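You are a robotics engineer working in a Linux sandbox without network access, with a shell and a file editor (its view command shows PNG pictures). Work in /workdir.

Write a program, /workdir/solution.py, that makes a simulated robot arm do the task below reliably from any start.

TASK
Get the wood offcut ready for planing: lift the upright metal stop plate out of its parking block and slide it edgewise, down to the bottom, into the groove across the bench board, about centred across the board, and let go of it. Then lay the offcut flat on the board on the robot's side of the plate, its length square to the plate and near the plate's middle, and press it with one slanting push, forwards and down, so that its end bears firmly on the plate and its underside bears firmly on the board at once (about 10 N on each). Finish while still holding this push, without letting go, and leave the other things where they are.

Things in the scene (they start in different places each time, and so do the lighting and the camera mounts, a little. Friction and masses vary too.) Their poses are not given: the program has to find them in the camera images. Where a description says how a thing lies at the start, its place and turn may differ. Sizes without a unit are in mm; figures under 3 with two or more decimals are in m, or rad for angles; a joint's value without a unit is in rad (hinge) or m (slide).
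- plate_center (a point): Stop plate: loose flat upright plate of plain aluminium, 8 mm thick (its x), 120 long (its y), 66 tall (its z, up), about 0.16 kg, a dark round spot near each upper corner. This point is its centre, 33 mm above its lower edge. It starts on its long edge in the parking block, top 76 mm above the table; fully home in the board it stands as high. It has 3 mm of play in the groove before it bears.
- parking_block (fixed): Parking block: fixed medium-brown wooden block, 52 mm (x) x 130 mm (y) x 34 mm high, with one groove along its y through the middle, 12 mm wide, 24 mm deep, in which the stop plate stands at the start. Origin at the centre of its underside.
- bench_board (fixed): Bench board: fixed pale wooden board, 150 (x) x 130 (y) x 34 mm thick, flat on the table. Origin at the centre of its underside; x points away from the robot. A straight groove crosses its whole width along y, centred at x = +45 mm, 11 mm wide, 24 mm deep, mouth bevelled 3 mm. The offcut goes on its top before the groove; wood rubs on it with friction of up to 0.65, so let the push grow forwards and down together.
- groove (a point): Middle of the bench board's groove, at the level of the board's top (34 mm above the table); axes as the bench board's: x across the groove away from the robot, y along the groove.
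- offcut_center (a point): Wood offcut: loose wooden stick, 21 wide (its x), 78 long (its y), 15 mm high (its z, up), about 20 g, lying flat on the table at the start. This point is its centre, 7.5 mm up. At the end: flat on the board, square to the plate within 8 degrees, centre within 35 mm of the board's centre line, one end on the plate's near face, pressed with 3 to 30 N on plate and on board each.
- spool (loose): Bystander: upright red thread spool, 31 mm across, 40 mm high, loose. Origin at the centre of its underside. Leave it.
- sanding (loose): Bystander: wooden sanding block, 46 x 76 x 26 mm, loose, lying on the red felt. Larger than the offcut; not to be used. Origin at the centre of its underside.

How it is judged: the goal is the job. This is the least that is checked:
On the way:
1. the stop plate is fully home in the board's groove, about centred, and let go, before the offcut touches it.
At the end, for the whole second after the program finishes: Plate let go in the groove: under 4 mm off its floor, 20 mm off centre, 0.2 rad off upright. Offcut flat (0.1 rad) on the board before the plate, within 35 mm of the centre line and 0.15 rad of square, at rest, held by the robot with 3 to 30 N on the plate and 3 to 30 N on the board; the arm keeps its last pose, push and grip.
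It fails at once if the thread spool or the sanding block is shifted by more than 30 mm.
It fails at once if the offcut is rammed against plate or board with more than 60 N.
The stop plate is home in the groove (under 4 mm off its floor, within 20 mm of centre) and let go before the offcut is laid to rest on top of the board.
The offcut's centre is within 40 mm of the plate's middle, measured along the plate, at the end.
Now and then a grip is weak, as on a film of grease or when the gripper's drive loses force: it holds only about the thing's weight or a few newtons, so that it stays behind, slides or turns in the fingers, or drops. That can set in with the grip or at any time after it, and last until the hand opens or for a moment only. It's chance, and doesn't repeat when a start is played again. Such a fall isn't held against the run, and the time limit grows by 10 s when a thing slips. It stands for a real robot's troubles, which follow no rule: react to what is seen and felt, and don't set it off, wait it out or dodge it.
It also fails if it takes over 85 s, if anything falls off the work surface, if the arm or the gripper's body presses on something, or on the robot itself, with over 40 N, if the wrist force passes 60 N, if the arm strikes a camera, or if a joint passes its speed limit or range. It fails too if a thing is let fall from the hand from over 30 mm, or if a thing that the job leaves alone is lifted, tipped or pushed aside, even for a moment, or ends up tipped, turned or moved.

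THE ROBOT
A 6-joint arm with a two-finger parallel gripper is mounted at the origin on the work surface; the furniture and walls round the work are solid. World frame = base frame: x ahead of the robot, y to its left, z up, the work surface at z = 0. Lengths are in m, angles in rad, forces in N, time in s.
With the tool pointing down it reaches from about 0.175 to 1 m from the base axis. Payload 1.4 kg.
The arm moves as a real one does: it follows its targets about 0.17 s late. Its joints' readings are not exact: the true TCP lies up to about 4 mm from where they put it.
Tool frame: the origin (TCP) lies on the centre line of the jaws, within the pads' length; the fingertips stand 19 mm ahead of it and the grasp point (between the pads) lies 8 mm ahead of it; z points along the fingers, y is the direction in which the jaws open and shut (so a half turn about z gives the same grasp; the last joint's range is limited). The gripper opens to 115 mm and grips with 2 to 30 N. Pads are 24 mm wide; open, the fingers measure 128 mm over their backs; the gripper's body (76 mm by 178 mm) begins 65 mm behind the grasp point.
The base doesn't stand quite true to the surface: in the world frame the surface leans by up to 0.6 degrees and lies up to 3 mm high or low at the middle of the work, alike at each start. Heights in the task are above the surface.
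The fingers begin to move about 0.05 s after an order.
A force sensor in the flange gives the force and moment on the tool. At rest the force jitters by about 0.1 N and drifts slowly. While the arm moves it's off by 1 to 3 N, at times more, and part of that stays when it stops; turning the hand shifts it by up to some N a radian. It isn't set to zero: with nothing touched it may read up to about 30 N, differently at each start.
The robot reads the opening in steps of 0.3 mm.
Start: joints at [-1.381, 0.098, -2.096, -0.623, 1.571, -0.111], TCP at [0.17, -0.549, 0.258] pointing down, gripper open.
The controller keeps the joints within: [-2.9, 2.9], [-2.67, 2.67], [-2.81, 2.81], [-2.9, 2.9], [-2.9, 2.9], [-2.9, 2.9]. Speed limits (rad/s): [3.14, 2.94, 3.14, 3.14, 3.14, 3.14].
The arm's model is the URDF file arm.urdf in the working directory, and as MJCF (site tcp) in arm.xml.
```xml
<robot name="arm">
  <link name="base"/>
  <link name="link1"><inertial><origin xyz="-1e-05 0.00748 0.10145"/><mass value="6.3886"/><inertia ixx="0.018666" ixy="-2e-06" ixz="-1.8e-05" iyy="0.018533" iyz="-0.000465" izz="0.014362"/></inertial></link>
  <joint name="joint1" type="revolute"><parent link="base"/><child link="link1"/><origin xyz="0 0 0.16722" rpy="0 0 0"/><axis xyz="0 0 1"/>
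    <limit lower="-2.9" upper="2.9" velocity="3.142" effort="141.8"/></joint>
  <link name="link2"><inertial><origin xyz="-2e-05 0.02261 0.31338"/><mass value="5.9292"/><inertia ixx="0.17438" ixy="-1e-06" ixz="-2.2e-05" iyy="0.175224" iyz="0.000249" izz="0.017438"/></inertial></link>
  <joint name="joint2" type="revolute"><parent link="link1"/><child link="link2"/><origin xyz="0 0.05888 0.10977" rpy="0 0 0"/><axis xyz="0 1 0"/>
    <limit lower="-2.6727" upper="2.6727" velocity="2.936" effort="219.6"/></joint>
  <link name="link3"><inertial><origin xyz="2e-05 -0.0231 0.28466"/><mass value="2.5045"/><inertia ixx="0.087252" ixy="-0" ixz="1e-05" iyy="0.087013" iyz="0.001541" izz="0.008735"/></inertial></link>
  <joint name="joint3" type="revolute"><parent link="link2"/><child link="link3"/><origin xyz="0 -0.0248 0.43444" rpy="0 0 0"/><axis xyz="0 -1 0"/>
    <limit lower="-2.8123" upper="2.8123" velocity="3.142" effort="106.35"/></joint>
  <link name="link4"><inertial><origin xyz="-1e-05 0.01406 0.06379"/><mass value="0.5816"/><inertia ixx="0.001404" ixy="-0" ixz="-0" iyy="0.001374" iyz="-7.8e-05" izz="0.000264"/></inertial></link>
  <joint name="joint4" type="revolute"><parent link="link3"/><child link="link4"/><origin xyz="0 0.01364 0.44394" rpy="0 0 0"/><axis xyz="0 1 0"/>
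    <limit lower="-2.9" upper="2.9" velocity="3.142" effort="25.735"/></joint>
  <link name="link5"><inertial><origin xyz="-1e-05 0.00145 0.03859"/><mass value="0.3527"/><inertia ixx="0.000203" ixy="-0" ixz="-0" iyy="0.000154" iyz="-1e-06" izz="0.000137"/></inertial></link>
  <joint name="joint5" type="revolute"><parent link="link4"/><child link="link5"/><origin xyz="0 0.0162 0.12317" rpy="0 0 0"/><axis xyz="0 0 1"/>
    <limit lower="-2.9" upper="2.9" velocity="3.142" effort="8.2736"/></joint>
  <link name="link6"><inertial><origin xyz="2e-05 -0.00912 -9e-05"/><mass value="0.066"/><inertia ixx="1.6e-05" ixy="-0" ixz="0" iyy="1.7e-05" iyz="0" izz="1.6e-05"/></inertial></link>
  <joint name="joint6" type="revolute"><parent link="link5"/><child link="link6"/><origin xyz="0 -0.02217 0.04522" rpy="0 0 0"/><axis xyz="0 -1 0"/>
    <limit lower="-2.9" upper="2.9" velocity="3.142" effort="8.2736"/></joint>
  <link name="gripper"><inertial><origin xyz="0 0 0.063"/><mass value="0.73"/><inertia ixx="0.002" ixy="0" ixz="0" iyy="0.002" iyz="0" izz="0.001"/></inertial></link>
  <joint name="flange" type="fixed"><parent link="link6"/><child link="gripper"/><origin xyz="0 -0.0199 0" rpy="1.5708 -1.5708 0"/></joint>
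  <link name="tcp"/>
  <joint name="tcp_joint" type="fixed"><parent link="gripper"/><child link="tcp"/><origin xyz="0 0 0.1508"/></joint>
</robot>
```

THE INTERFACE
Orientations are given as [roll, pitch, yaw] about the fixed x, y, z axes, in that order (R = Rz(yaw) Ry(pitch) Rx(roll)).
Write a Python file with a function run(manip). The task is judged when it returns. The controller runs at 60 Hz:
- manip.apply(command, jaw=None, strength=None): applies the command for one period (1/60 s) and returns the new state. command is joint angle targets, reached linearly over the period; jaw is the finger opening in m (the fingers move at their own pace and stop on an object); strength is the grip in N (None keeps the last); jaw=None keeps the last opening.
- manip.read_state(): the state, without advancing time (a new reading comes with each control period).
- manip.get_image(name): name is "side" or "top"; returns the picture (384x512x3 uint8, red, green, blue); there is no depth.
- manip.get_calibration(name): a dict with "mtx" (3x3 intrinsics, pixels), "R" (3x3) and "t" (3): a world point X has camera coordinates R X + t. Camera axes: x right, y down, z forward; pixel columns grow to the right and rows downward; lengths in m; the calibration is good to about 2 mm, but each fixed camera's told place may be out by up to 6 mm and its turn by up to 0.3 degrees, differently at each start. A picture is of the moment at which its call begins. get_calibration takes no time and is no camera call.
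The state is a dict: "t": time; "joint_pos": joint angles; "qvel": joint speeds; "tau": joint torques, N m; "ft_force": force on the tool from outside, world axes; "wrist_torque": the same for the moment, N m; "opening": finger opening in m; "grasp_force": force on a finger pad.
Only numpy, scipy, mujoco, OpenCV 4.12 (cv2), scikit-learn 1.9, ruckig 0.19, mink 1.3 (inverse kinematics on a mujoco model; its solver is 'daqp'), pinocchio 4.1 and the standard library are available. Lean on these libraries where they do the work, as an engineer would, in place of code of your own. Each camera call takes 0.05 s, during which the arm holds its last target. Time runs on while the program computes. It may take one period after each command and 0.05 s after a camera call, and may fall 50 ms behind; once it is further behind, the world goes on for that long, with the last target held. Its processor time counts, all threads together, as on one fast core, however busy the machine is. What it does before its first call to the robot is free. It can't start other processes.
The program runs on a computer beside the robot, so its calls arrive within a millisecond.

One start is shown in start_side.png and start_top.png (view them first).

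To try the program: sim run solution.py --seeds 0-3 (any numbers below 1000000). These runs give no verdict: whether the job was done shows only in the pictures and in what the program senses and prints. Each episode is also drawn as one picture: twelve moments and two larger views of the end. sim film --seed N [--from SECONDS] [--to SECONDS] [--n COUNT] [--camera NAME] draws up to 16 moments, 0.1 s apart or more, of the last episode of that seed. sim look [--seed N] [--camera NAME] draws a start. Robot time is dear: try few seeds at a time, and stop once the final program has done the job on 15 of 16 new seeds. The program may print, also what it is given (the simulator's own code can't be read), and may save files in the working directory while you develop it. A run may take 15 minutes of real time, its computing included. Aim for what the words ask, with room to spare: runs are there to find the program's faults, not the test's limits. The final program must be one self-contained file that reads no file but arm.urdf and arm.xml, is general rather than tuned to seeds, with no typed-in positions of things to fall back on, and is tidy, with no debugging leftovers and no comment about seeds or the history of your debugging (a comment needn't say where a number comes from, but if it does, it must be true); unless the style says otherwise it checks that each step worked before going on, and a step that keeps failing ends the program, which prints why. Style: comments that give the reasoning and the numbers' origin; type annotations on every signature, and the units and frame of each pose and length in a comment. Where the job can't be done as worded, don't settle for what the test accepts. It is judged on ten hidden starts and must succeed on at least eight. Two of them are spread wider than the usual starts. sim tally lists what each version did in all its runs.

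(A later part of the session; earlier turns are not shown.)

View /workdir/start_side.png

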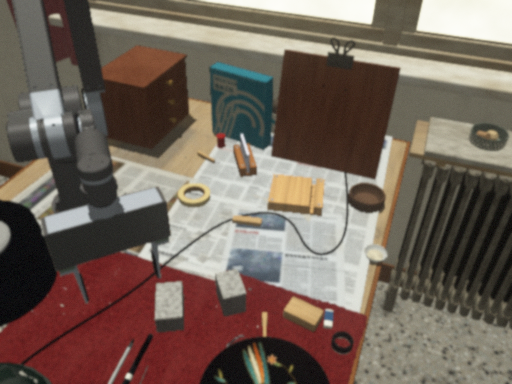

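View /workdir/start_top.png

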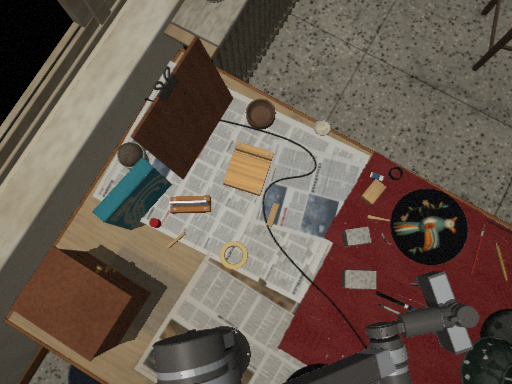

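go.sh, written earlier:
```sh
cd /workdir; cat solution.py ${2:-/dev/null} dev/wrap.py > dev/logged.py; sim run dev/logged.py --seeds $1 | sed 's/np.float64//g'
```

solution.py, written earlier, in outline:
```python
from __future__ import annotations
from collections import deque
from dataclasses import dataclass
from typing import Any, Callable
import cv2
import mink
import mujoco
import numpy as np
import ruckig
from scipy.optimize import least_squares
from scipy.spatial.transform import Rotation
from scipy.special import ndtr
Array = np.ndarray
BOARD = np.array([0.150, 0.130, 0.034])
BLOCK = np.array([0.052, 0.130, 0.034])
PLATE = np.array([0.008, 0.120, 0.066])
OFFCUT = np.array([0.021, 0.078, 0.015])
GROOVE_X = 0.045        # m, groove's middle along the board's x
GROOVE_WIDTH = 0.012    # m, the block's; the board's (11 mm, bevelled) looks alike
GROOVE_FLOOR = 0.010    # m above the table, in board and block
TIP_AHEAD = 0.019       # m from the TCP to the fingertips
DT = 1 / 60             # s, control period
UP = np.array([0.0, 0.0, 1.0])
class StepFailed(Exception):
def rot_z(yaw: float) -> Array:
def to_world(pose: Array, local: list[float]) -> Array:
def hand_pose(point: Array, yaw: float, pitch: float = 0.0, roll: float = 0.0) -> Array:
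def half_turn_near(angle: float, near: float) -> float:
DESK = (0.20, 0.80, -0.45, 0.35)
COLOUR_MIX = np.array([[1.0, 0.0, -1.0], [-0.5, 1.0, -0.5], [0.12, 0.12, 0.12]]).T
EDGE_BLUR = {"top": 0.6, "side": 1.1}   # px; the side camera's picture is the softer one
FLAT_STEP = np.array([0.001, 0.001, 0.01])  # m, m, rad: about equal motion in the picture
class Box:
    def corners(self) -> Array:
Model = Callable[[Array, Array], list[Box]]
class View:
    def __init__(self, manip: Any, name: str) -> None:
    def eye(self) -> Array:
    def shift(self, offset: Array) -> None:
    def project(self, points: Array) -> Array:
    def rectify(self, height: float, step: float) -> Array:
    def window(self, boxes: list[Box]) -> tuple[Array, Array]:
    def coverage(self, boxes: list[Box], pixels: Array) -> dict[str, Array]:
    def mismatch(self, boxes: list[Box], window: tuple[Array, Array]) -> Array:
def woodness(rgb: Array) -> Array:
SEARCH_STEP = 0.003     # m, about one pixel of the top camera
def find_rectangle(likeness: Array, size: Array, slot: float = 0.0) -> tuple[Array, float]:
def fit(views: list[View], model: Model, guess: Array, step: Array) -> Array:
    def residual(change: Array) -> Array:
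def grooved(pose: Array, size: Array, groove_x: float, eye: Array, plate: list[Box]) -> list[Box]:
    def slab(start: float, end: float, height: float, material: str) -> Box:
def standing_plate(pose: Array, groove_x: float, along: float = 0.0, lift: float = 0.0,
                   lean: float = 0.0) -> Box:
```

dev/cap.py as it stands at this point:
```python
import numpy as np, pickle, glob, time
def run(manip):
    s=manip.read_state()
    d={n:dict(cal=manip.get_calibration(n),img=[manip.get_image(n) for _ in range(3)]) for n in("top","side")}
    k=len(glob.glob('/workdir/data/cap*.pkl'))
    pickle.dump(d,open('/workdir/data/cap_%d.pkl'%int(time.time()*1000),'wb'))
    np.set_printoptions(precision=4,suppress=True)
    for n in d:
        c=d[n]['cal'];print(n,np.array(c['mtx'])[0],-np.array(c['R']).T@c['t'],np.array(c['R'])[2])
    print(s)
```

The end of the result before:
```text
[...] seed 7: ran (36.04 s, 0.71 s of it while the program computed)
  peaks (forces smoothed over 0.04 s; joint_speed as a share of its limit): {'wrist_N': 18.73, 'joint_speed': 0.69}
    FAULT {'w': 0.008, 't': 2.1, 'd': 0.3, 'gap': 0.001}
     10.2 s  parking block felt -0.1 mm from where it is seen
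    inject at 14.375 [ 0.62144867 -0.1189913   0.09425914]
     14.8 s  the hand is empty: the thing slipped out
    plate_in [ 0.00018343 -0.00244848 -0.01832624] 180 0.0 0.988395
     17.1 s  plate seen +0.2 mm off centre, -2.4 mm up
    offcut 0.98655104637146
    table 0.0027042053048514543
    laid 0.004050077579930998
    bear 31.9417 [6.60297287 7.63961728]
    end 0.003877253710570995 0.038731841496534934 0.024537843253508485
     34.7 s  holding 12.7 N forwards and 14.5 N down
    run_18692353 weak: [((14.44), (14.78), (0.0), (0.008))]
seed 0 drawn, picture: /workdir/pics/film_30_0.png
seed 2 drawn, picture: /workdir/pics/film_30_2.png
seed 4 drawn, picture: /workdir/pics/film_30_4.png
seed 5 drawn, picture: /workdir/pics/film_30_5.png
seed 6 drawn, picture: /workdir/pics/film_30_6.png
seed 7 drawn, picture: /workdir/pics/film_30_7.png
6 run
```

```bash
cd /workdir; cat > dev/v2.py <<'E'
import pickle,numpy as np,cv2,sys
T=[]
for n in sys.argv[1:]:
    d=pickle.load(open(f'data/run_{n}.pkl','rb'));I=d['ims'];k=2 if len(I)>8 else 1
    g=lambda j,c:np.mean([I[4*j+2*c+i][2] for i in(0,1)],0)
    row=[]
    for c,(y0,x0) in enumerate(((115,190),(135,210))):
        a,b=g(k,c),g(k-1,c)
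        for im in(a,np.abs(a-b)*3):row.append(cv2.resize(np.clip(im[y0:y0+120,x0:x0+150],0,255).astype('u1'),None,fx=3,fy=3,interpolation=cv2.INTER_CUBIC))
    T.append(np.hstack(row))
cv2.imwrite('/tmp/o.png',np.vstack(T)[...,::-1])
E
python dev/v2.py 18676116 18674723 18672418 18676466
```

View /tmp/o.png

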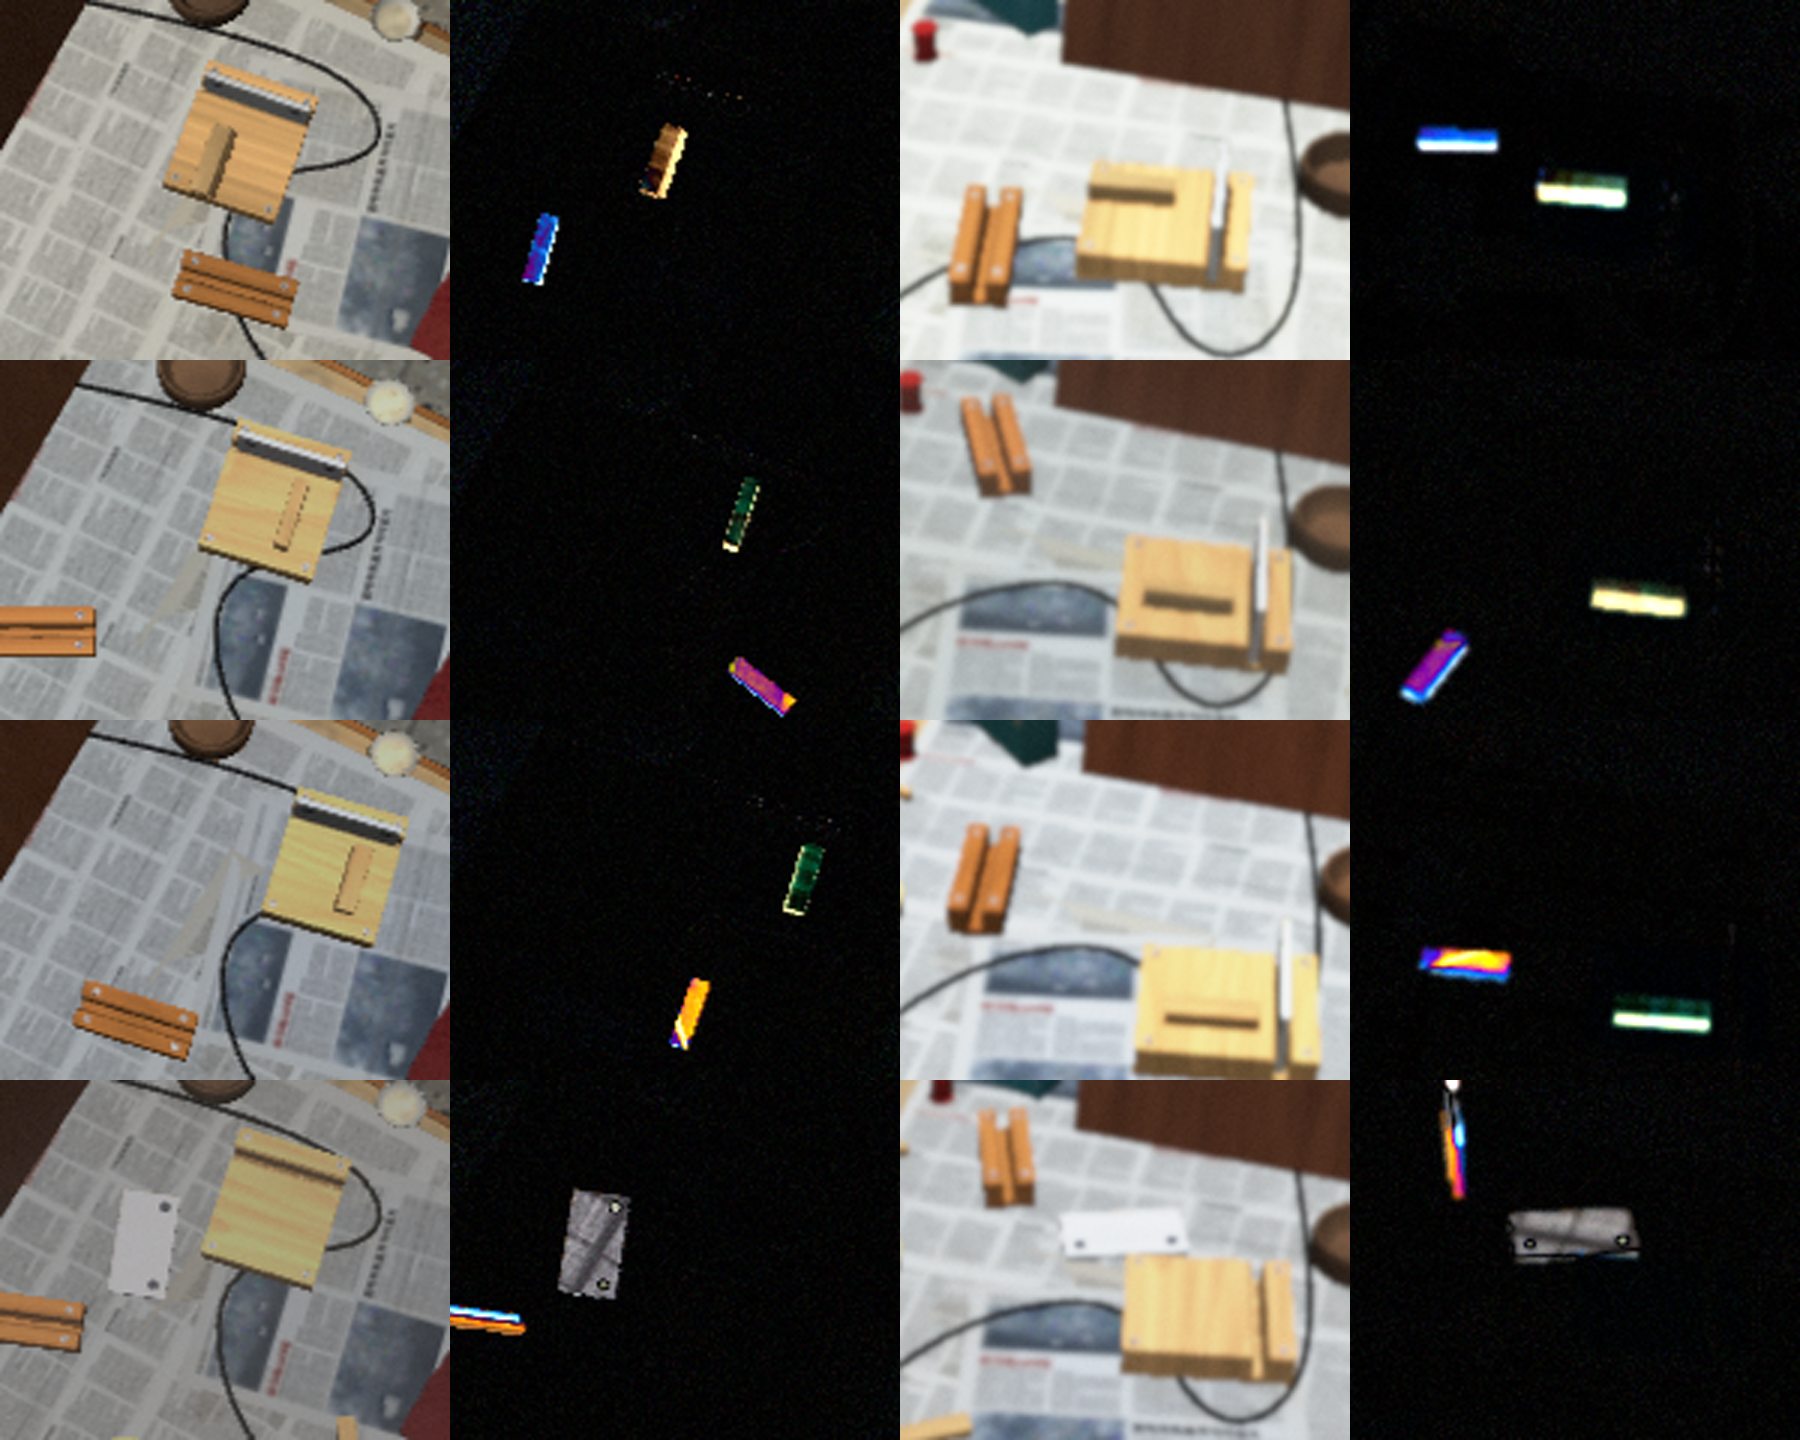

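```bash
cd /workdir; sim film --seed 7 --from 19 --to 26 --n 4 --camera top; sim film --seed 7 --from 19 --to 26 --n 4 --camera side; ls -t pics | head -3
```

```text
picture: /workdir/pics/part_0_7.png
picture: /workdir/pics/part_1_7.png
part_1_7.png
part_0_7.png
film_30_7.png
```

View /workdir/pics/part_0_7.png

View /workdir/pics/part_1_7.png

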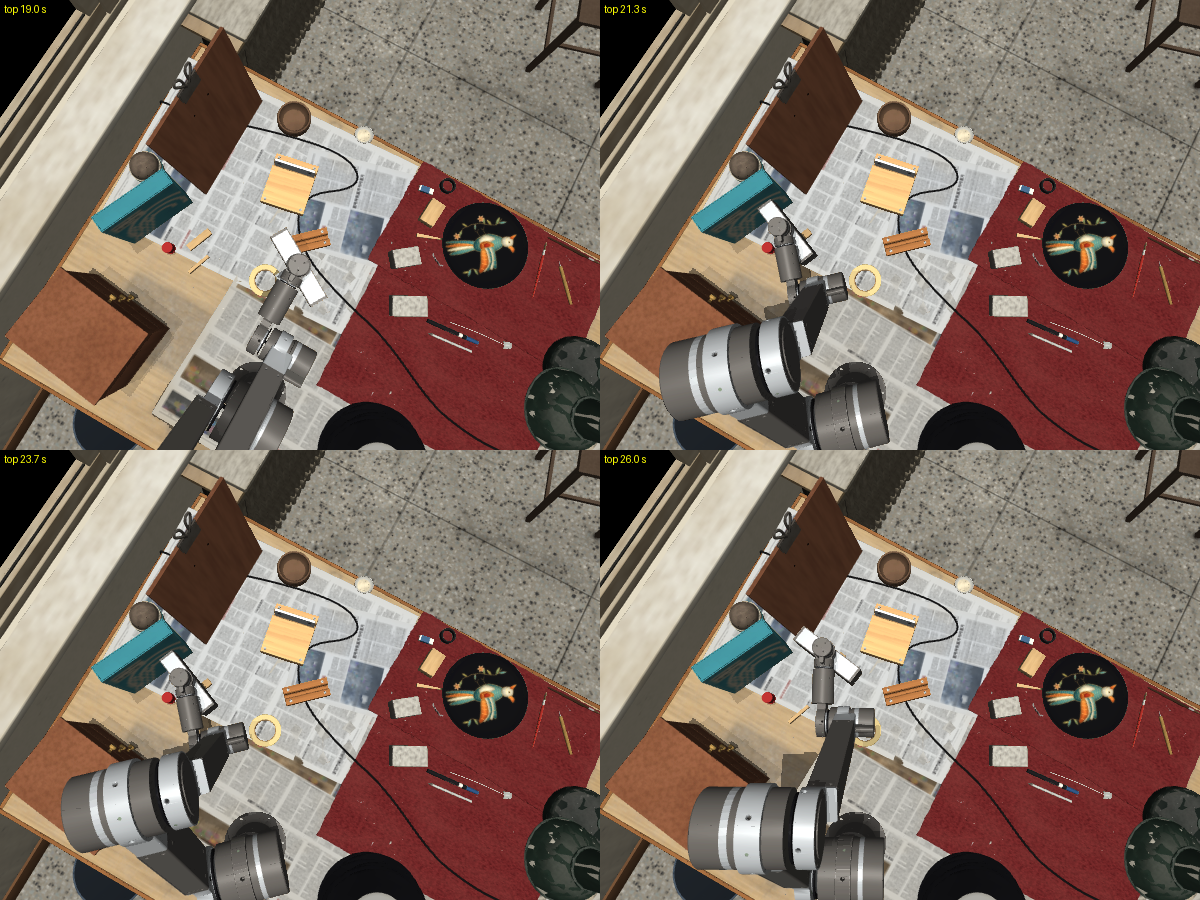

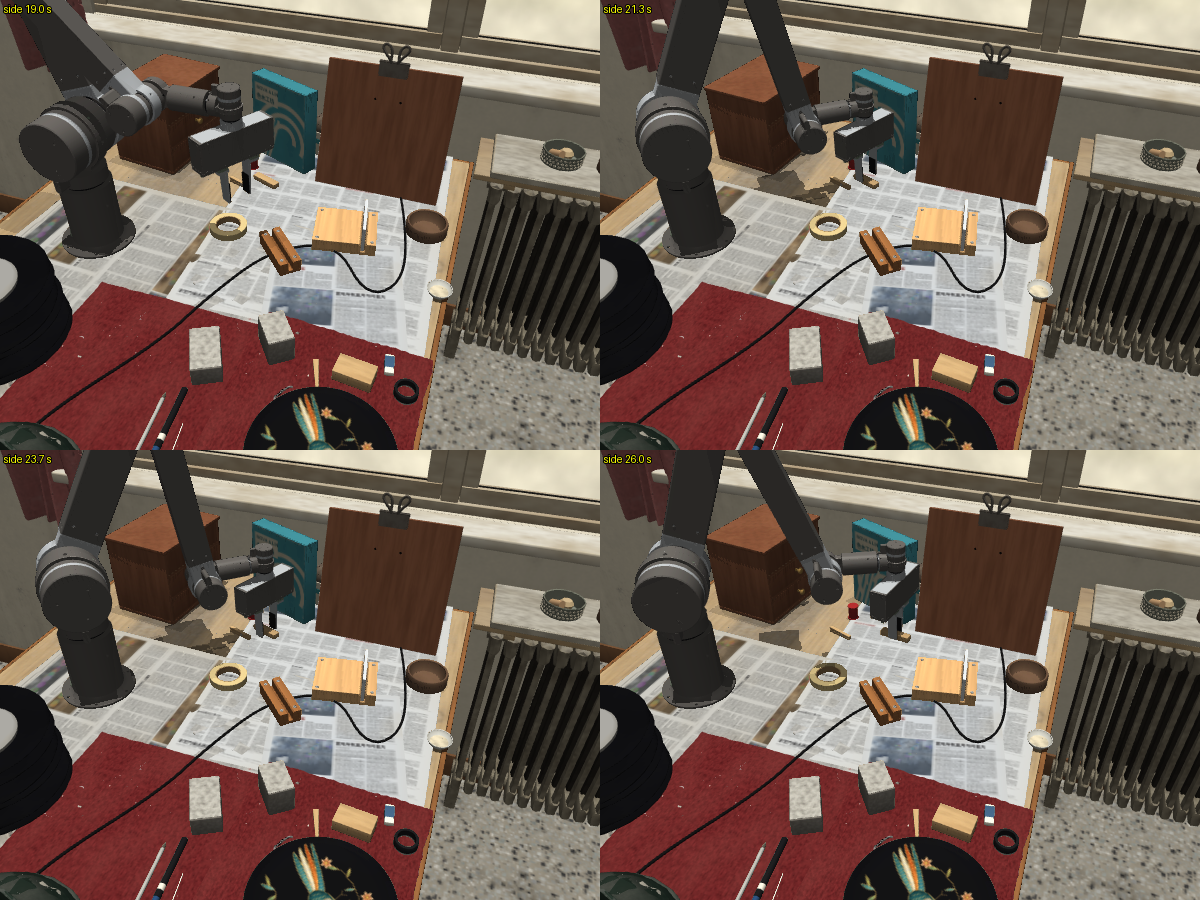

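```bash
cd /workdir; sed -i 's/^    for n in d:$/    for n in []:/; s/^    print(s)/    print(name)/; s#^    pickle.dump(d,open.*#    name="/workdir/data/cap_%d.pkl"%(time.time()*1e6);pickle.dump(d,open(name,"wb"))#' dev/cap.py; sim run dev/cap.py --seeds 100-139 | grep -e '^seed' -e cap_ | paste - - | awk '{print $2,$NF}' > data/seeds.txt
cat > dev/off.py <<'E'
import sys,pickle,glob,io,contextlib;sys.path.insert(0,'/workdir')
from solution import *
class Fake:
    def __init__(s,d):s.d=d;s.k=0
    def get_calibration(s,n):return s.d[n]['cal']
    def get_image(s,n):s.k+=1;return s.d[n]['img'][s.k%2]
seeds={l.split()[1].split('/')[-1]:l.split()[0] for l in open('/workdir/data/seeds.txt') if 'cap_' in l}
E
cat > dev/t3.py <<'E'
from off import *
np.set_printoptions(precision=0,suppress=True);U=np.array([1e3,1e3,57.3]);T=[]
for f in sorted(glob.glob('data/cap*.pkl')):
    b=io.StringIO()
    with contextlib.redirect_stdout(b):
        S=Scene(Fake(pickle.load(open(f,'rb'))));o=S.find_on_table('o',OFFCUT,offcut_model)
    im=S.top.rectify(0,.003);teal=cv2.morphologyEx(((im[...,1]>1.4*im[...,0]+.02)&(im[...,2]>1.4*im[...,0]+.02)).astype('u1'),cv2.MORPH_OPEN,np.ones((3,3)))
    P=np.argwhere(teal)*.003+[DESK[0],DESK[2]];P=P[P[:,1]>.05]
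    def cl(p,h):
        q=np.abs((P-p[:2])@rot_z(p[2])[:2,:2])-h;return (np.linalg.norm(np.maximum(q,0),axis=1)+np.minimum(q.max(1),0)).min()*1e3
    print(seeds.get(f[5:]),S.board*U,S.block*U,o*U,[l.split()[-1][:4] for l in b.getvalue().splitlines()],'clear %.0f %.0f'%(cl(S.block,[.089,.038]),cl(o,[.089,.038])))
    T.append(np.clip(im[::-1,::-1]*150,0,255).astype('u1'))
T=T[-40:];cv2.imwrite('/tmp/o.png',np.vstack([np.hstack(T[i:i+7]) for i in range(0,35,7)])[...,::-1])
E
python dev/t3.py
```

View /tmp/o.png

```text
None [ 603. -146.  -21.] [ 437. -134.  -18.] [488.  25.  74.] ['0.96', '0.90', '0.98'] clear 327 109
None [ 542. -181.  -19.] [ 378. -193.   13.] [485.  53.  89.] ['0.98', '0.92', '0.96'] clear 318 38
None [ 608. -271.  -23.] [ 433. -234.    9.] [538.   7. -81.] ['0.95', '0.93', '0.94'] clear 347 70
None [ 579. -180.   -7.] [ 410. -264.   -4.] [418. -68. -53.] ['0.97', '0.93', '0.96'] clear 440 230
None [ 622. -197.  -19.] [485.  67.  -2.] [ 419. -227.  -41.] ['0.97', '0.91', '0.99'] clear 95 374
None [ 604. -255.  -18.] [435. -31. -18.] [ 442. -144.   69.] ['0.95', '0.95', '0.98'] clear 178 230
None [ 617. -188.  -16.] [484.  89.  -7.] [ 348. -272.  -84.] ['0.90', '0.89', '0.96'] clear 144 477
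None [ 587. -102.  -19.] [ 417. -148.   13.] [429. 161.  39.] ['0.97', '0.94', '0.98'] clear 286 16
None [ 609. -222.  -12.] [490.  73. -14.] [ 440. -282.  -34.] ['0.95', '0.90', '0.97'] clear 127 456
None [ 584. -259.  -22.] [443.  29. -15.] [ 440. -123.  -69.] ['0.96', '0.95', '0.97'] clear 126 218
None [ 605. -200.  -10.] [452. 104.  17.] [ 433. -274.  -37.] ['0.96', '0.81', '0.98'] clear 21 386
None [ 574. -126.  -10.] [447.  87.  -5.] [ 390. -289.   52.] ['0.95', '0.91', '0.99'] clear 59 391
102: [ 593. -166.  -18.] [ 446. -207.    3.] [562.  17.  15.] ['0.95', '0.89', '0.97'] clear 394 165
103: [ 573. -105.   -8.] [446. 137.   6.] [ 454. -198.   49.] ['0.94', '0.88', '0.98'] clear 10 304
101: [ 604. -231.  -13.] [ 426. -258.   -6.] [431.  82. -47.] ['0.95', '0.92', '0.97'] clear 425 126
100: [ 580. -273.  -16.] [462.  -5.  11.] [ 398. -220.  -63.] ['0.96', '0.86', '0.97'] clear 183 402
104: [ 577. -236.  -21.] [415.  24.  -3.] [ 434. -209.  -45.] ['0.97', '0.91', '0.98'] clear 167 368
107: [ 610. -149.  -21.] [450.  85.  -2.] [ 425. -286.  -91.] ['0.97', '0.88', '0.98'] clear 110 432
105: [ 604. -167.  -15.] [ 430. -232.    1.] [536.  46.  40.] ['0.96', '0.93', '0.99'] clear 349 67
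106: [ 606. -207.  -15.] [457.  51. -13.] [ 452. -195.  -96.] ['0.97', '0.87', '0.98'] clear 145 337
108: [ 607. -287.  -21.] [438. -53.   2.] [ 391. -214.  -43.] ['0.96', '0.86', '0.97'] clear 196 345
109: [ 589. -263.  -17.] [445. -56.  -0.] [ 454. -180.  -48.] ['0.94', '0.85', '0.98'] clear 252 337
110: [ 600. -129.  -21.] [ 415. -142.   -3.] [418. -11.  69.] ['0.97', '0.88', '0.93'] clear 287 128
111: [ 582. -229.  -12.] [461.  18.  18.] [ 421. -185.  -27.] ['0.95', '0.84', '0.96'] clear 77 320
112: [ 617. -219.  -23.] [474.  12. -10.] [ 401. -233. -113.] ['0.94', '0.89', '0.96'] clear 176 377
113: [ 578. -217.  -12.] [ 416. -190.  -13.] [526. -15. -26.] ['0.96', '0.92', '0.97'] clear 451 238
114: [ 562. -221.   -8.] [421.  25.  -8.] [ 406. -200.  -69.] ['0.95', '0.94', '0.99'] clear 156 327
115: [ 564. -165.   -9.] [ 380. -193.   -4.] [469. -16. -15.] ['0.97', '0.95', '0.98'] clear 323 144
116: [ 582. -312.  -19.] [435. -54.  -2.] [ 379. -242.   54.] ['0.96', '0.92', '0.97'] clear 261 415
117: [ 581. -230.  -17.] [ 390. -215.   -5.] [489.  60.  41.] ['0.96', '0.94', '0.98'] clear 370 35
119: [ 590. -243.  -20.] [434. -43. -19.] [ 451. -185.  -52.] ['0.97', '0.94', '0.97'] clear 220 307
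118: [ 555. -234.  -15.] [ 387. -220.    9.] [437.  72.  59.] ['0.98', '0.96', '0.99'] clear 392 93
120: [ 606. -181.  -12.] [449. 111.  -5.] [ 487. -256.   32.] ['0.94', '0.93', '0.97'] clear 66 384
121: [ 584. -231.  -13.] [ 402. -270.   -5.] [496. -24.  -1.] ['0.96', '0.87', '0.94'] clear 452 200
122: [ 578. -324.  -20.] [430. -46. -17.] [ 418. -170.  -63.] ['0.97', '0.89', '0.95'] clear 239 321
123: [ 592. -249.  -20.] [ 421. -202.   -9.] [449.  51.  14.] ['0.96', '0.90', '0.96'] clear 374 89
124: [ 593. -225.  -10.] [442.  46.   3.] [ 466. -144.    3.] ['0.97', '0.86', '0.96'] clear 95 285
125: [ 620. -180.  -20.] [ 431. -225.   15.] [514. 127.  47.] ['0.96', '0.96', '0.98'] clear 452 73
126: [ 603. -275.  -20.] [460. -18.  -1.] [ 386. -237. -103.] ['0.97', '0.87', '0.98'] clear 151 332
127: [ 599. -221.   -8.] [466.  63.  12.] [ 400. -169.  -79.] ['0.95', '0.81', '0.96'] clear 94 319
128: [ 595. -172.  -21.] [ 433. -172.  -20.] [416.  56. -43.] ['0.96', '0.88', '0.97'] clear 334 129
129: [ 629. -210.   -8.] [ 472. -224.   -5.] [542. -17.  41.] ['0.93', '0.84', '0.98'] clear 362 119
130: [ 586. -294.  -16.] [450. -15.   0.] [ 392. -230.   17.] ['0.97', '0.91', '0.97'] clear 160 355
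131: [ 594. -214.  -20.] [431.  74.   3.] [459. -91.  47.] ['0.97', '0.88', '0.99'] clear 76 192
132: [ 623. -195.   -8.] [503.  47.  17.] [ 465. -291.   20.] ['0.95', '0.75', '0.98'] clear 75 398
133: [ 603. -237.  -17.] [ 439. -230.    6.] [464. -55.  40.] ['0.94', '0.93', '0.98'] clear 400 186
135: [ 581. -225.   -6.] [424.  20.   1.] [ 399. -238. -101.] ['0.97', '0.91', '0.94'] clear 196 420
134: [ 601. -251.  -10.] [431.  27.   6.] [ 422. -205.  -37.] ['0.97', '0.93', '0.98'] clear 85 310
136: [ 584. -111.  -21.] [ 403. -159.   17.] [522.  91. -74.] ['0.98', '0.93', '0.98'] clear 270 -11
137: [580. -93. -18.] [447. 137.  19.] [ 416. -280. -117.] ['0.97', '0.81', '0.98'] clear 21 405
138: [ 588. -173.  -16.] [443. 103.  16.] [ 393. -181. -100.] ['0.97', '0.83', '0.92'] clear 96 369
139: [ 618. -202.   -7.] [478.  30.  -8.] [ 406. -233.   32.] ['0.96', '0.88', '0.96'] clear 167 389
```

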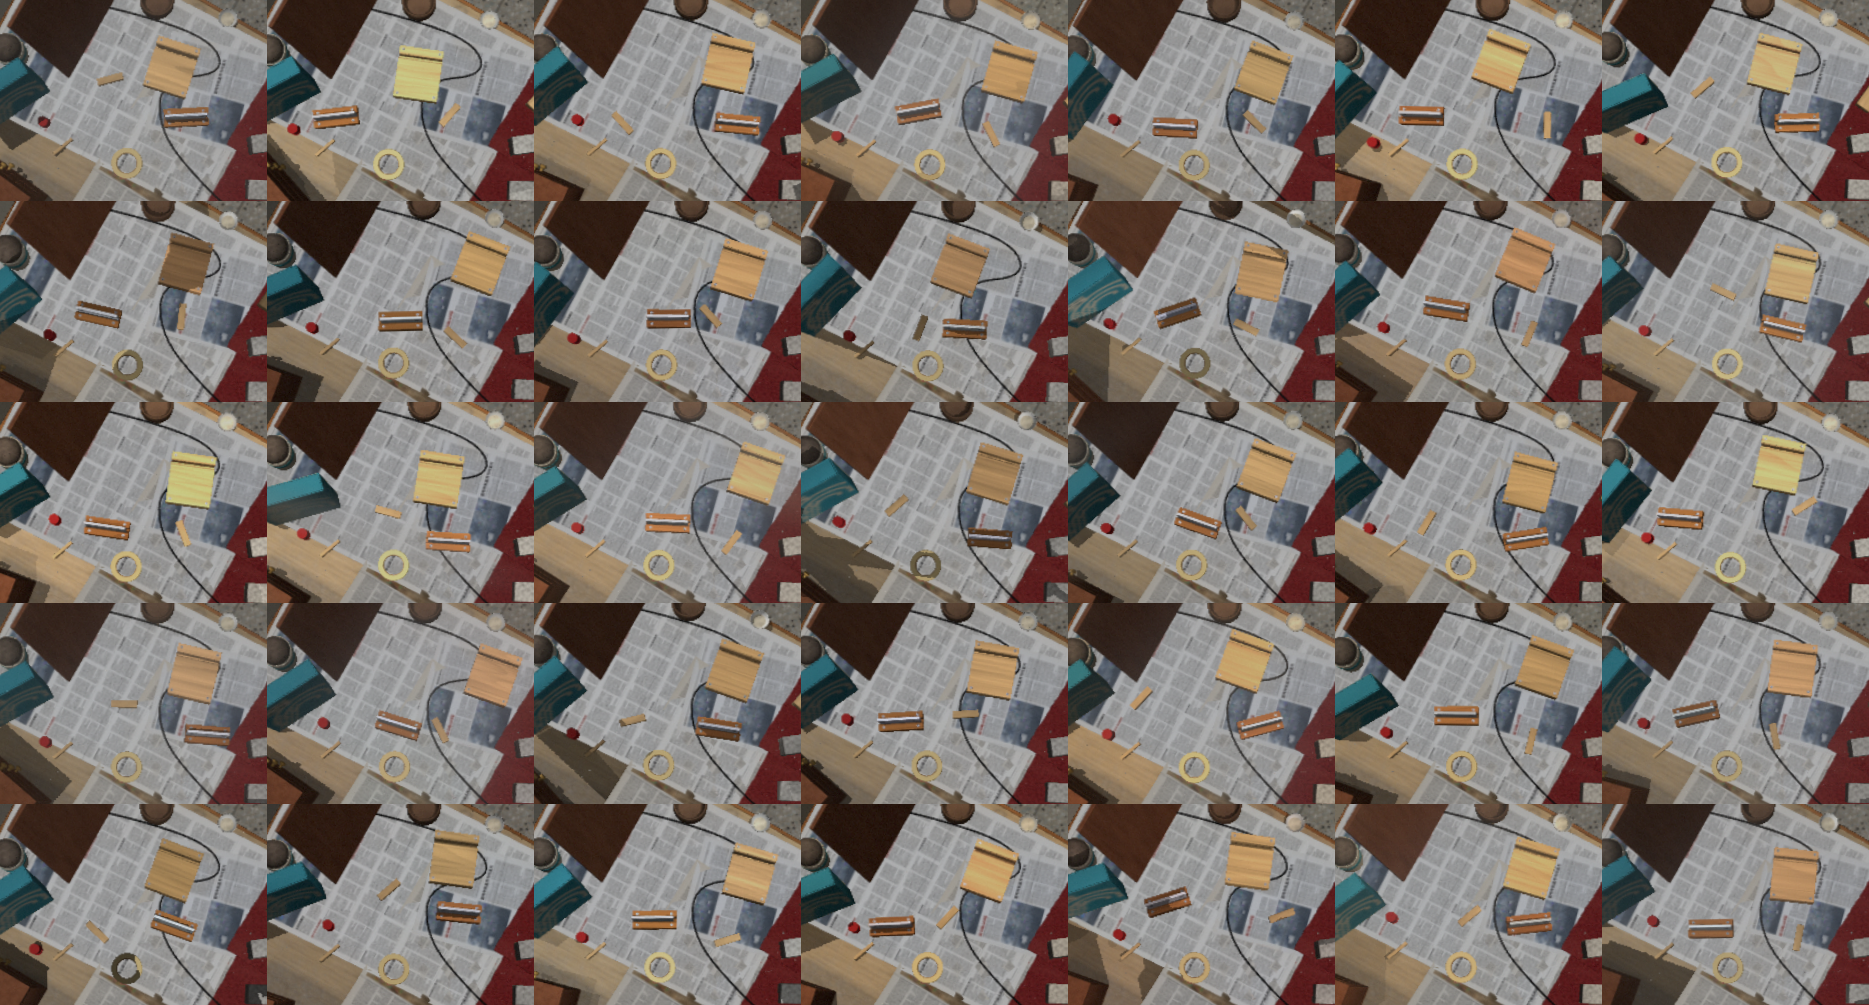

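```bash
cd /workdir; bash dev/go.sh 136,103,125,137 | grep -v -e '^    bench' -e '^    parking' -e spare -e 'grip h' -e printed -e felt.at
```

```text
seed 136: stopped at 28.78 s: the arm or the gripper's body pressed on something with over 40 N (gripper body/arm wrist3 on teal_box_cover_c0) (28.78 s, 0.72 s of it while the program computed)
  peaks (forces smoothed over 0.04 s; joint_speed as a share of its limit): {'wrist_N': 47.15, 'joint_speed': 0.71}
     10.2 s  parking block felt -8.1 mm from where it is seen
    stopped 0.011995075238569394 [-0.0256201   0.19191211  4.19531837] 0.0005444164430956633
    walls 0.0030099496966064336
     22.4 s  groove felt +0.7 mm from the aim
     22.7 s  it has moved in the fingers; easing it flat
    plate_in [ 0.00497756 -0.0034312   0.0008813 ] 164 0.0 0.9861885
     26.4 s  plate seen +5.0 mm off centre, -3.4 mm up
    offcut 0.9860219359397888
seed 103: ran (45.68 s, 0.69 s of it while the program computed)
  peaks (forces smoothed over 0.04 s; joint_speed as a share of its limit): {'wrist_N': 19.96, 'joint_speed': 0.63}
     10.3 s  parking block felt -1.1 mm from where it is seen
    stopped 0.0053197809116956735 [-0.66502805 -0.31508234  6.11315265] 0.008363995867766816
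    walls 0.0031016297088924615
     23.4 s  groove felt +3.4 mm from the aim
    plate_in [-0.00505815 -0.00096187 -0.00499998] 188 0.0 0.9680543
     26.7 s  plate seen -5.1 mm off centre, -1.0 mm up
    offcut 0.9807997345924377
    table -0.00017354899965335915
    laid 0.003930828017249741
    bear 39.775 [11.79584432 12.85020224]
    end 0.0038243003975899775 0.04358138942127788 -0.2601084651312176
     44.4 s  holding 12.1 N forwards and 13.8 N down
    run_18979413 weak: []
seed 125: stopped at 29.57 s: the arm or the gripper's body pressed on something with over 40 N (gripper body/arm wrist3 on clip_board_c3) (29.57 s, 0.68 s of it while the program computed)
  peaks (forces smoothed over 0.04 s; joint_speed as a share of its limit): {'wrist_N': 41.05, 'joint_speed': 0.62}
     10.3 s  parking block felt +2.2 mm from where it is seen
    stopped 0.007250868605741478 [-1.84475749  1.98913419  5.39961426] 0.0022237069649473362
    walls 0.0025215014763731508
     23.0 s  groove felt -3.3 mm from the aim
    plate_in [-0.00170757  0.00038598  0.00725381] 207 0.028603029 0.99187213
     26.5 s  plate seen -1.7 mm off centre, +0.4 mm up
    offcut 0.9848642945289612
seed 137: ran (45.62 s, 0.72 s of it while the program computed)
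  peaks (forces smoothed over 0.04 s; joint_speed as a share of its limit): {'wrist_N': 20.58, 'joint_speed': 0.7}
     10.3 s  parking block felt +0.7 mm from where it is seen
    stopped 0.005321102918357246 [-1.1244148  -0.25582357  5.92744591] -8.967129398773643e-05
    walls 0.002559303656513915
     22.0 s  groove felt +1.0 mm from the aim
    plate_in [-0.00660525 -0.00182592 -0.002961  ] 191 0.0017374113 0.98977816
     25.3 s  plate seen -6.6 mm off centre, -1.8 mm up
    offcut 0.9847213625907898
    table -0.0006647957652720499
    laid 0.003944213105598095
    bear 39.7167 [6.95554089 8.22228381]
    end 0.0038008738444004833 0.038193693048369635 0.19147968951347766
     44.3 s  holding 11.5 N forwards and 14.0 N down
    run_18979200 weak: []
seed 103 drawn, picture: /workdir/pics/film_74_103.png
seed 125 drawn, picture: /workdir/pics/film_74_125.png
seed 136 drawn, picture: /workdir/pics/film_74_136.png
seed 137 drawn, picture: /workdir/pics/film_74_137.png
4 run
```

```bash
cd /workdir; cat > dev/t4.py <<'E'
from off import *
import solution
solution.DESK=(0.15,0.85,-0.50,0.45);D=solution.DESK
np.set_printoptions(precision=2,suppress=True);T=[]
for f in sorted(glob.glob('data/cap*.pkl')):
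    V=View(Fake(pickle.load(open(f,'rb'))),'top');im=cv2.GaussianBlur(V.rectify(0,.003),(0,0),.8)
    r,g,b=np.moveaxis(im,-1,0);sat=(r-b)/(r+.05);hue=(g-b)/(np.abs(r-b)+.05)
    ix=lambda x,y:(int((x-D[0])/.003),int((y-D[2])/.003))
    p=ix(.66,.17);q=ix(.2,-.4)
    if len(T)%3==0:print(seeds.get(f[5:]),im[p],'%.2f %.2f'%(sat[p],hue[p]),im[q],'%.2f %.2f'%(sat[q],hue[q]),im[ix(.52,.27)])
    teal=(g>1.35*r+.01)&(b>1.35*r+.01)
    brown=(sat>.25)&(hue>.12)&(hue<.42)&(r<.8)
    m=(teal|brown).astype('u1');m=cv2.morphologyEx(m,cv2.MORPH_CLOSE,np.ones((3,3)));m=cv2.morphologyEx(m,cv2.MORPH_OPEN,np.ones((3,3)))
    o=np.clip(im*150,0,255).astype('u1');o[m>0]=o[m>0]//2+np.array([110,0,110],'u1')
    T.append(o[::-1,::-1])
cv2.imwrite('/tmp/o.png',np.vstack([np.hstack(T[i:i+6]) for i in range(16,52,6)])[...,::-1])
E
python dev/t4.py
```

View /tmp/o.png

View /workdir/pics/film_74_125.png

```text
None [0.23 0.14 0.1 ] 0.48 0.25 [0.59 0.19 0.2 ] 0.61 -0.01 [0.19 0.29 0.33]
None [0.35 0.22 0.15] 0.51 0.26 [0.72 0.54 0.53] 0.25 0.02 [0.09 0.25 0.27]
None [0.37 0.26 0.22] 0.37 0.22 [0.6  0.25 0.25] 0.54 0.01 [0.22 0.32 0.33]
None [0.28 0.17 0.12] 0.48 0.23 [0.73 0.67 0.65] 0.10 0.19 [0.09 0.24 0.27]
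102: [0.3  0.22 0.19] 0.32 0.20 [0.6  0.23 0.23] 0.57 -0.01 [0.26 0.34 0.35]
100: [0.33 0.26 0.22] 0.28 0.21 [0.59 0.29 0.29] 0.48 0.01 [0.33 0.37 0.34]
105: [0.28 0.16 0.11] 0.53 0.26 [0.58 0.18 0.19] 0.62 -0.03 [0.34 0.8  0.87]
109: [0.33 0.19 0.12] 0.56 0.29 [0.56 0.23 0.22] 0.55 0.00 [0.12 0.25 0.27]
112: [0.3  0.18 0.1 ] 0.55 0.29 [0.59 0.21 0.2 ] 0.60 0.00 [0.22 0.33 0.33]
115: [0.3  0.18 0.11] 0.53 0.26 [0.71 0.5  0.47] 0.32 0.11 [0.45 0.85 0.91]
119: [0.3  0.21 0.18] 0.36 0.18 [0.59 0.24 0.23] 0.56 0.01 [0.24 0.29 0.29]
121: [0.37 0.26 0.21] 0.37 0.24 [0.55 0.29 0.29] 0.43 0.00 [0.35 0.43 0.43]
124: [0.3  0.18 0.13] 0.48 0.23 [0.62 0.2  0.21] 0.62 -0.01 [0.11 0.25 0.27]
127: [0.37 0.23 0.18] 0.45 0.21 [0.59 0.23 0.24] 0.54 -0.02 [0.17 0.33 0.36]
130: [0.36 0.21 0.15] 0.52 0.25 [0.58 0.2  0.2 ] 0.61 0.00 [0.22 0.33 0.35]
133: [0.54 0.37 0.29] 0.43 0.26 [0.57 0.17 0.18] 0.63 -0.03 [0.48 0.55 0.52]
136: [0.36 0.24 0.18] 0.45 0.26 [0.61 0.27 0.27] 0.52 -0.00 [0.11 0.26 0.28]
139: [0.34 0.24 0.2 ] 0.38 0.21 [0.58 0.19 0.19] 0.62 -0.00 [0.21 0.33 0.36]
```

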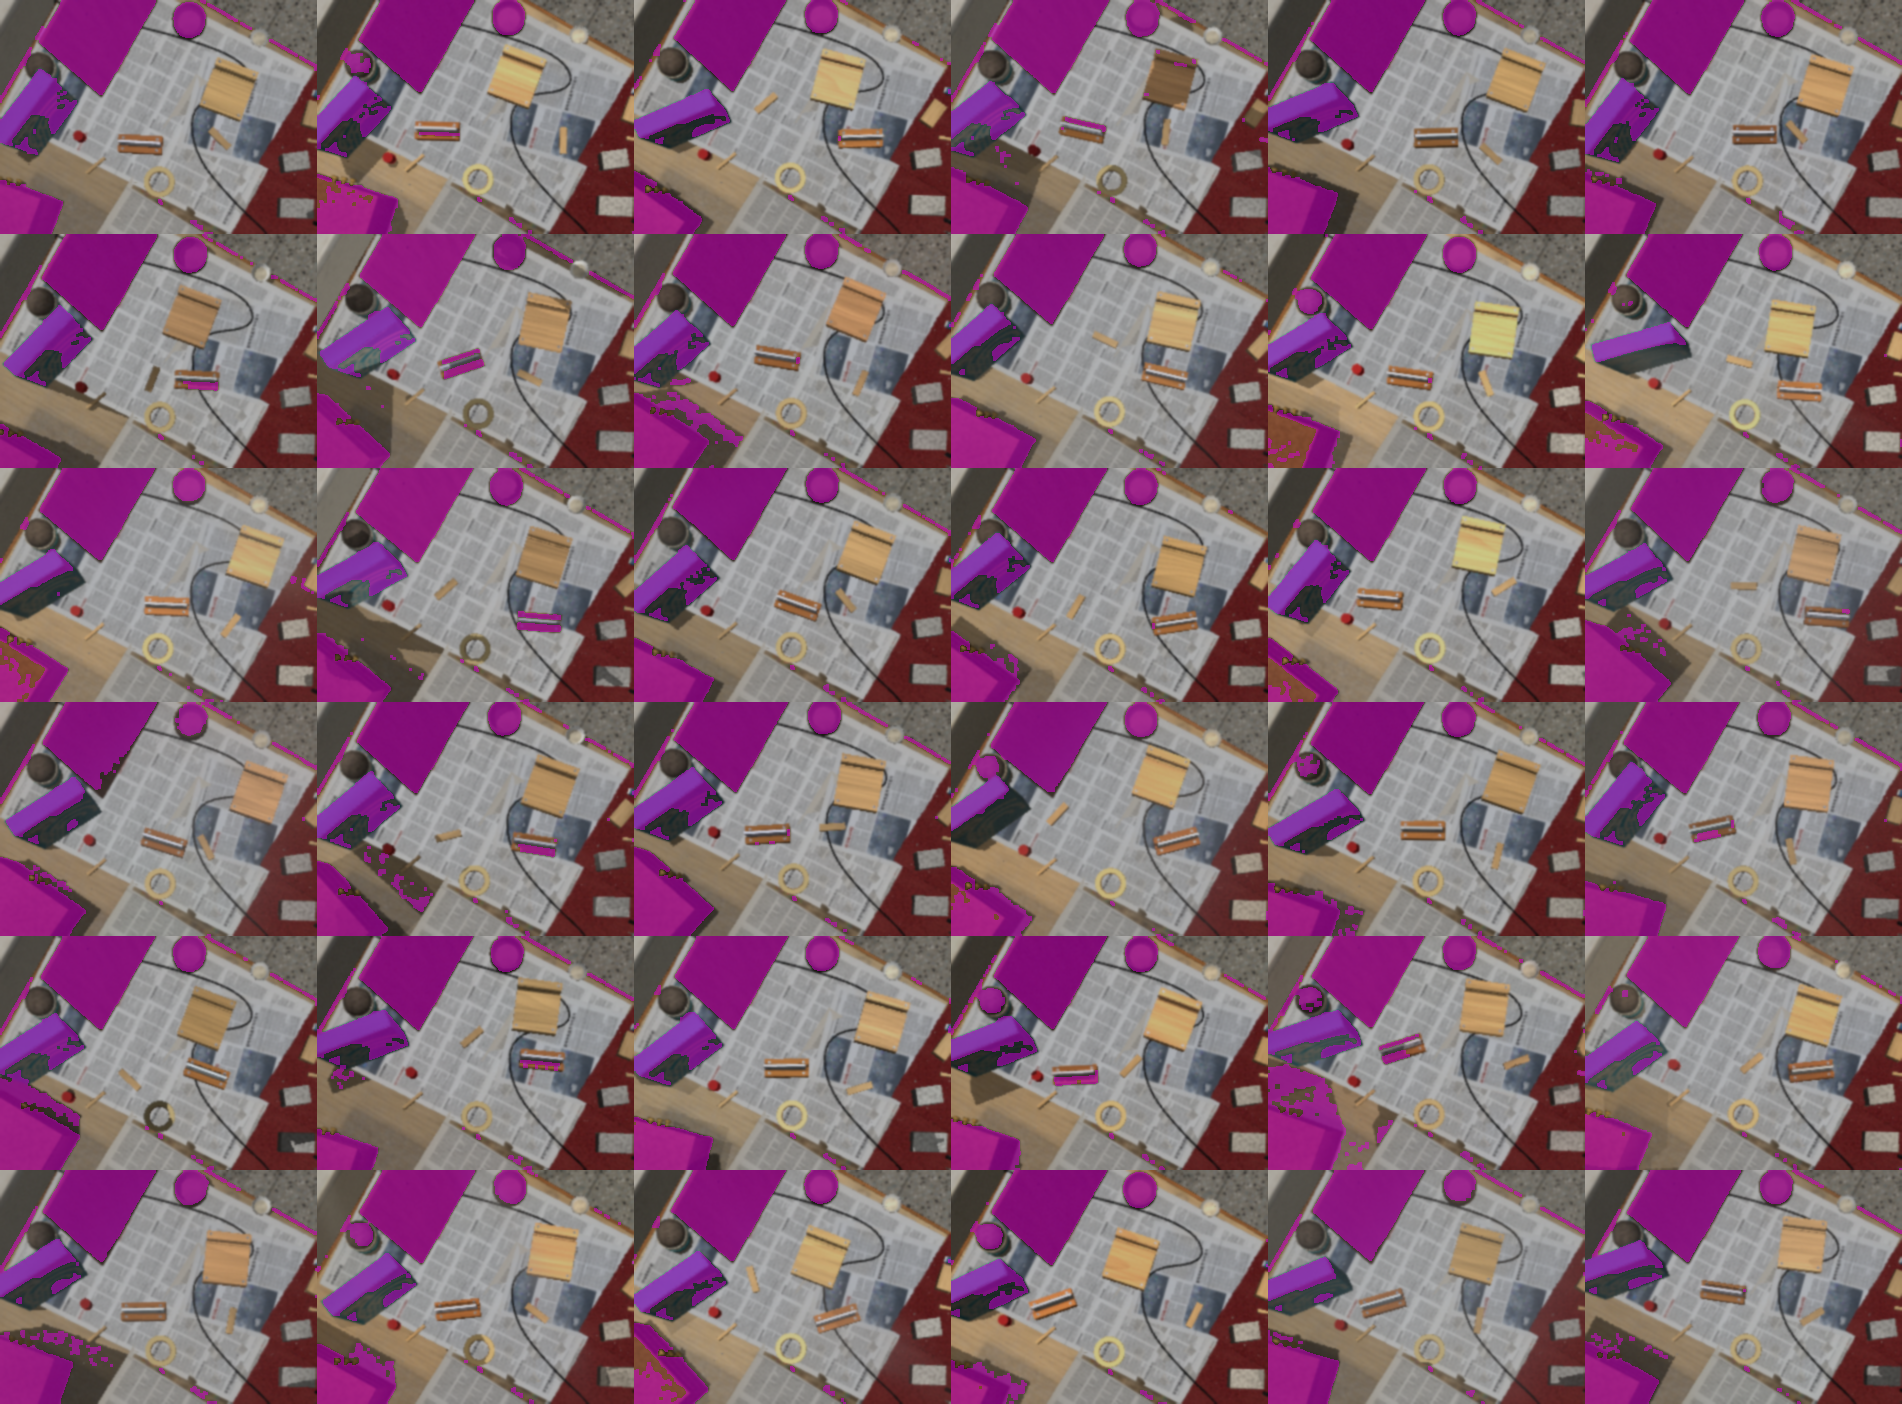

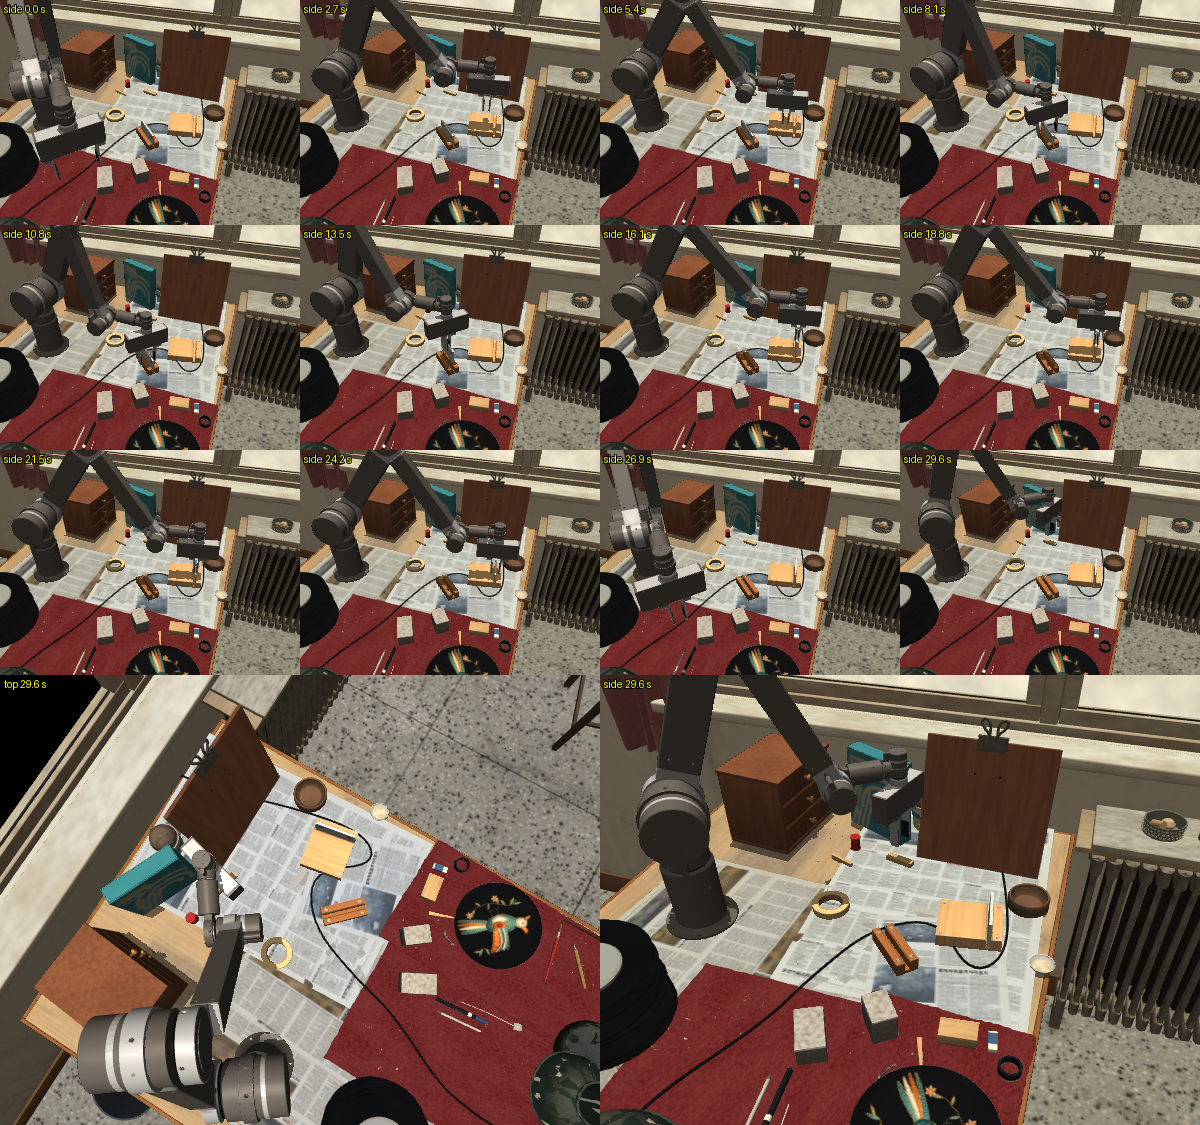

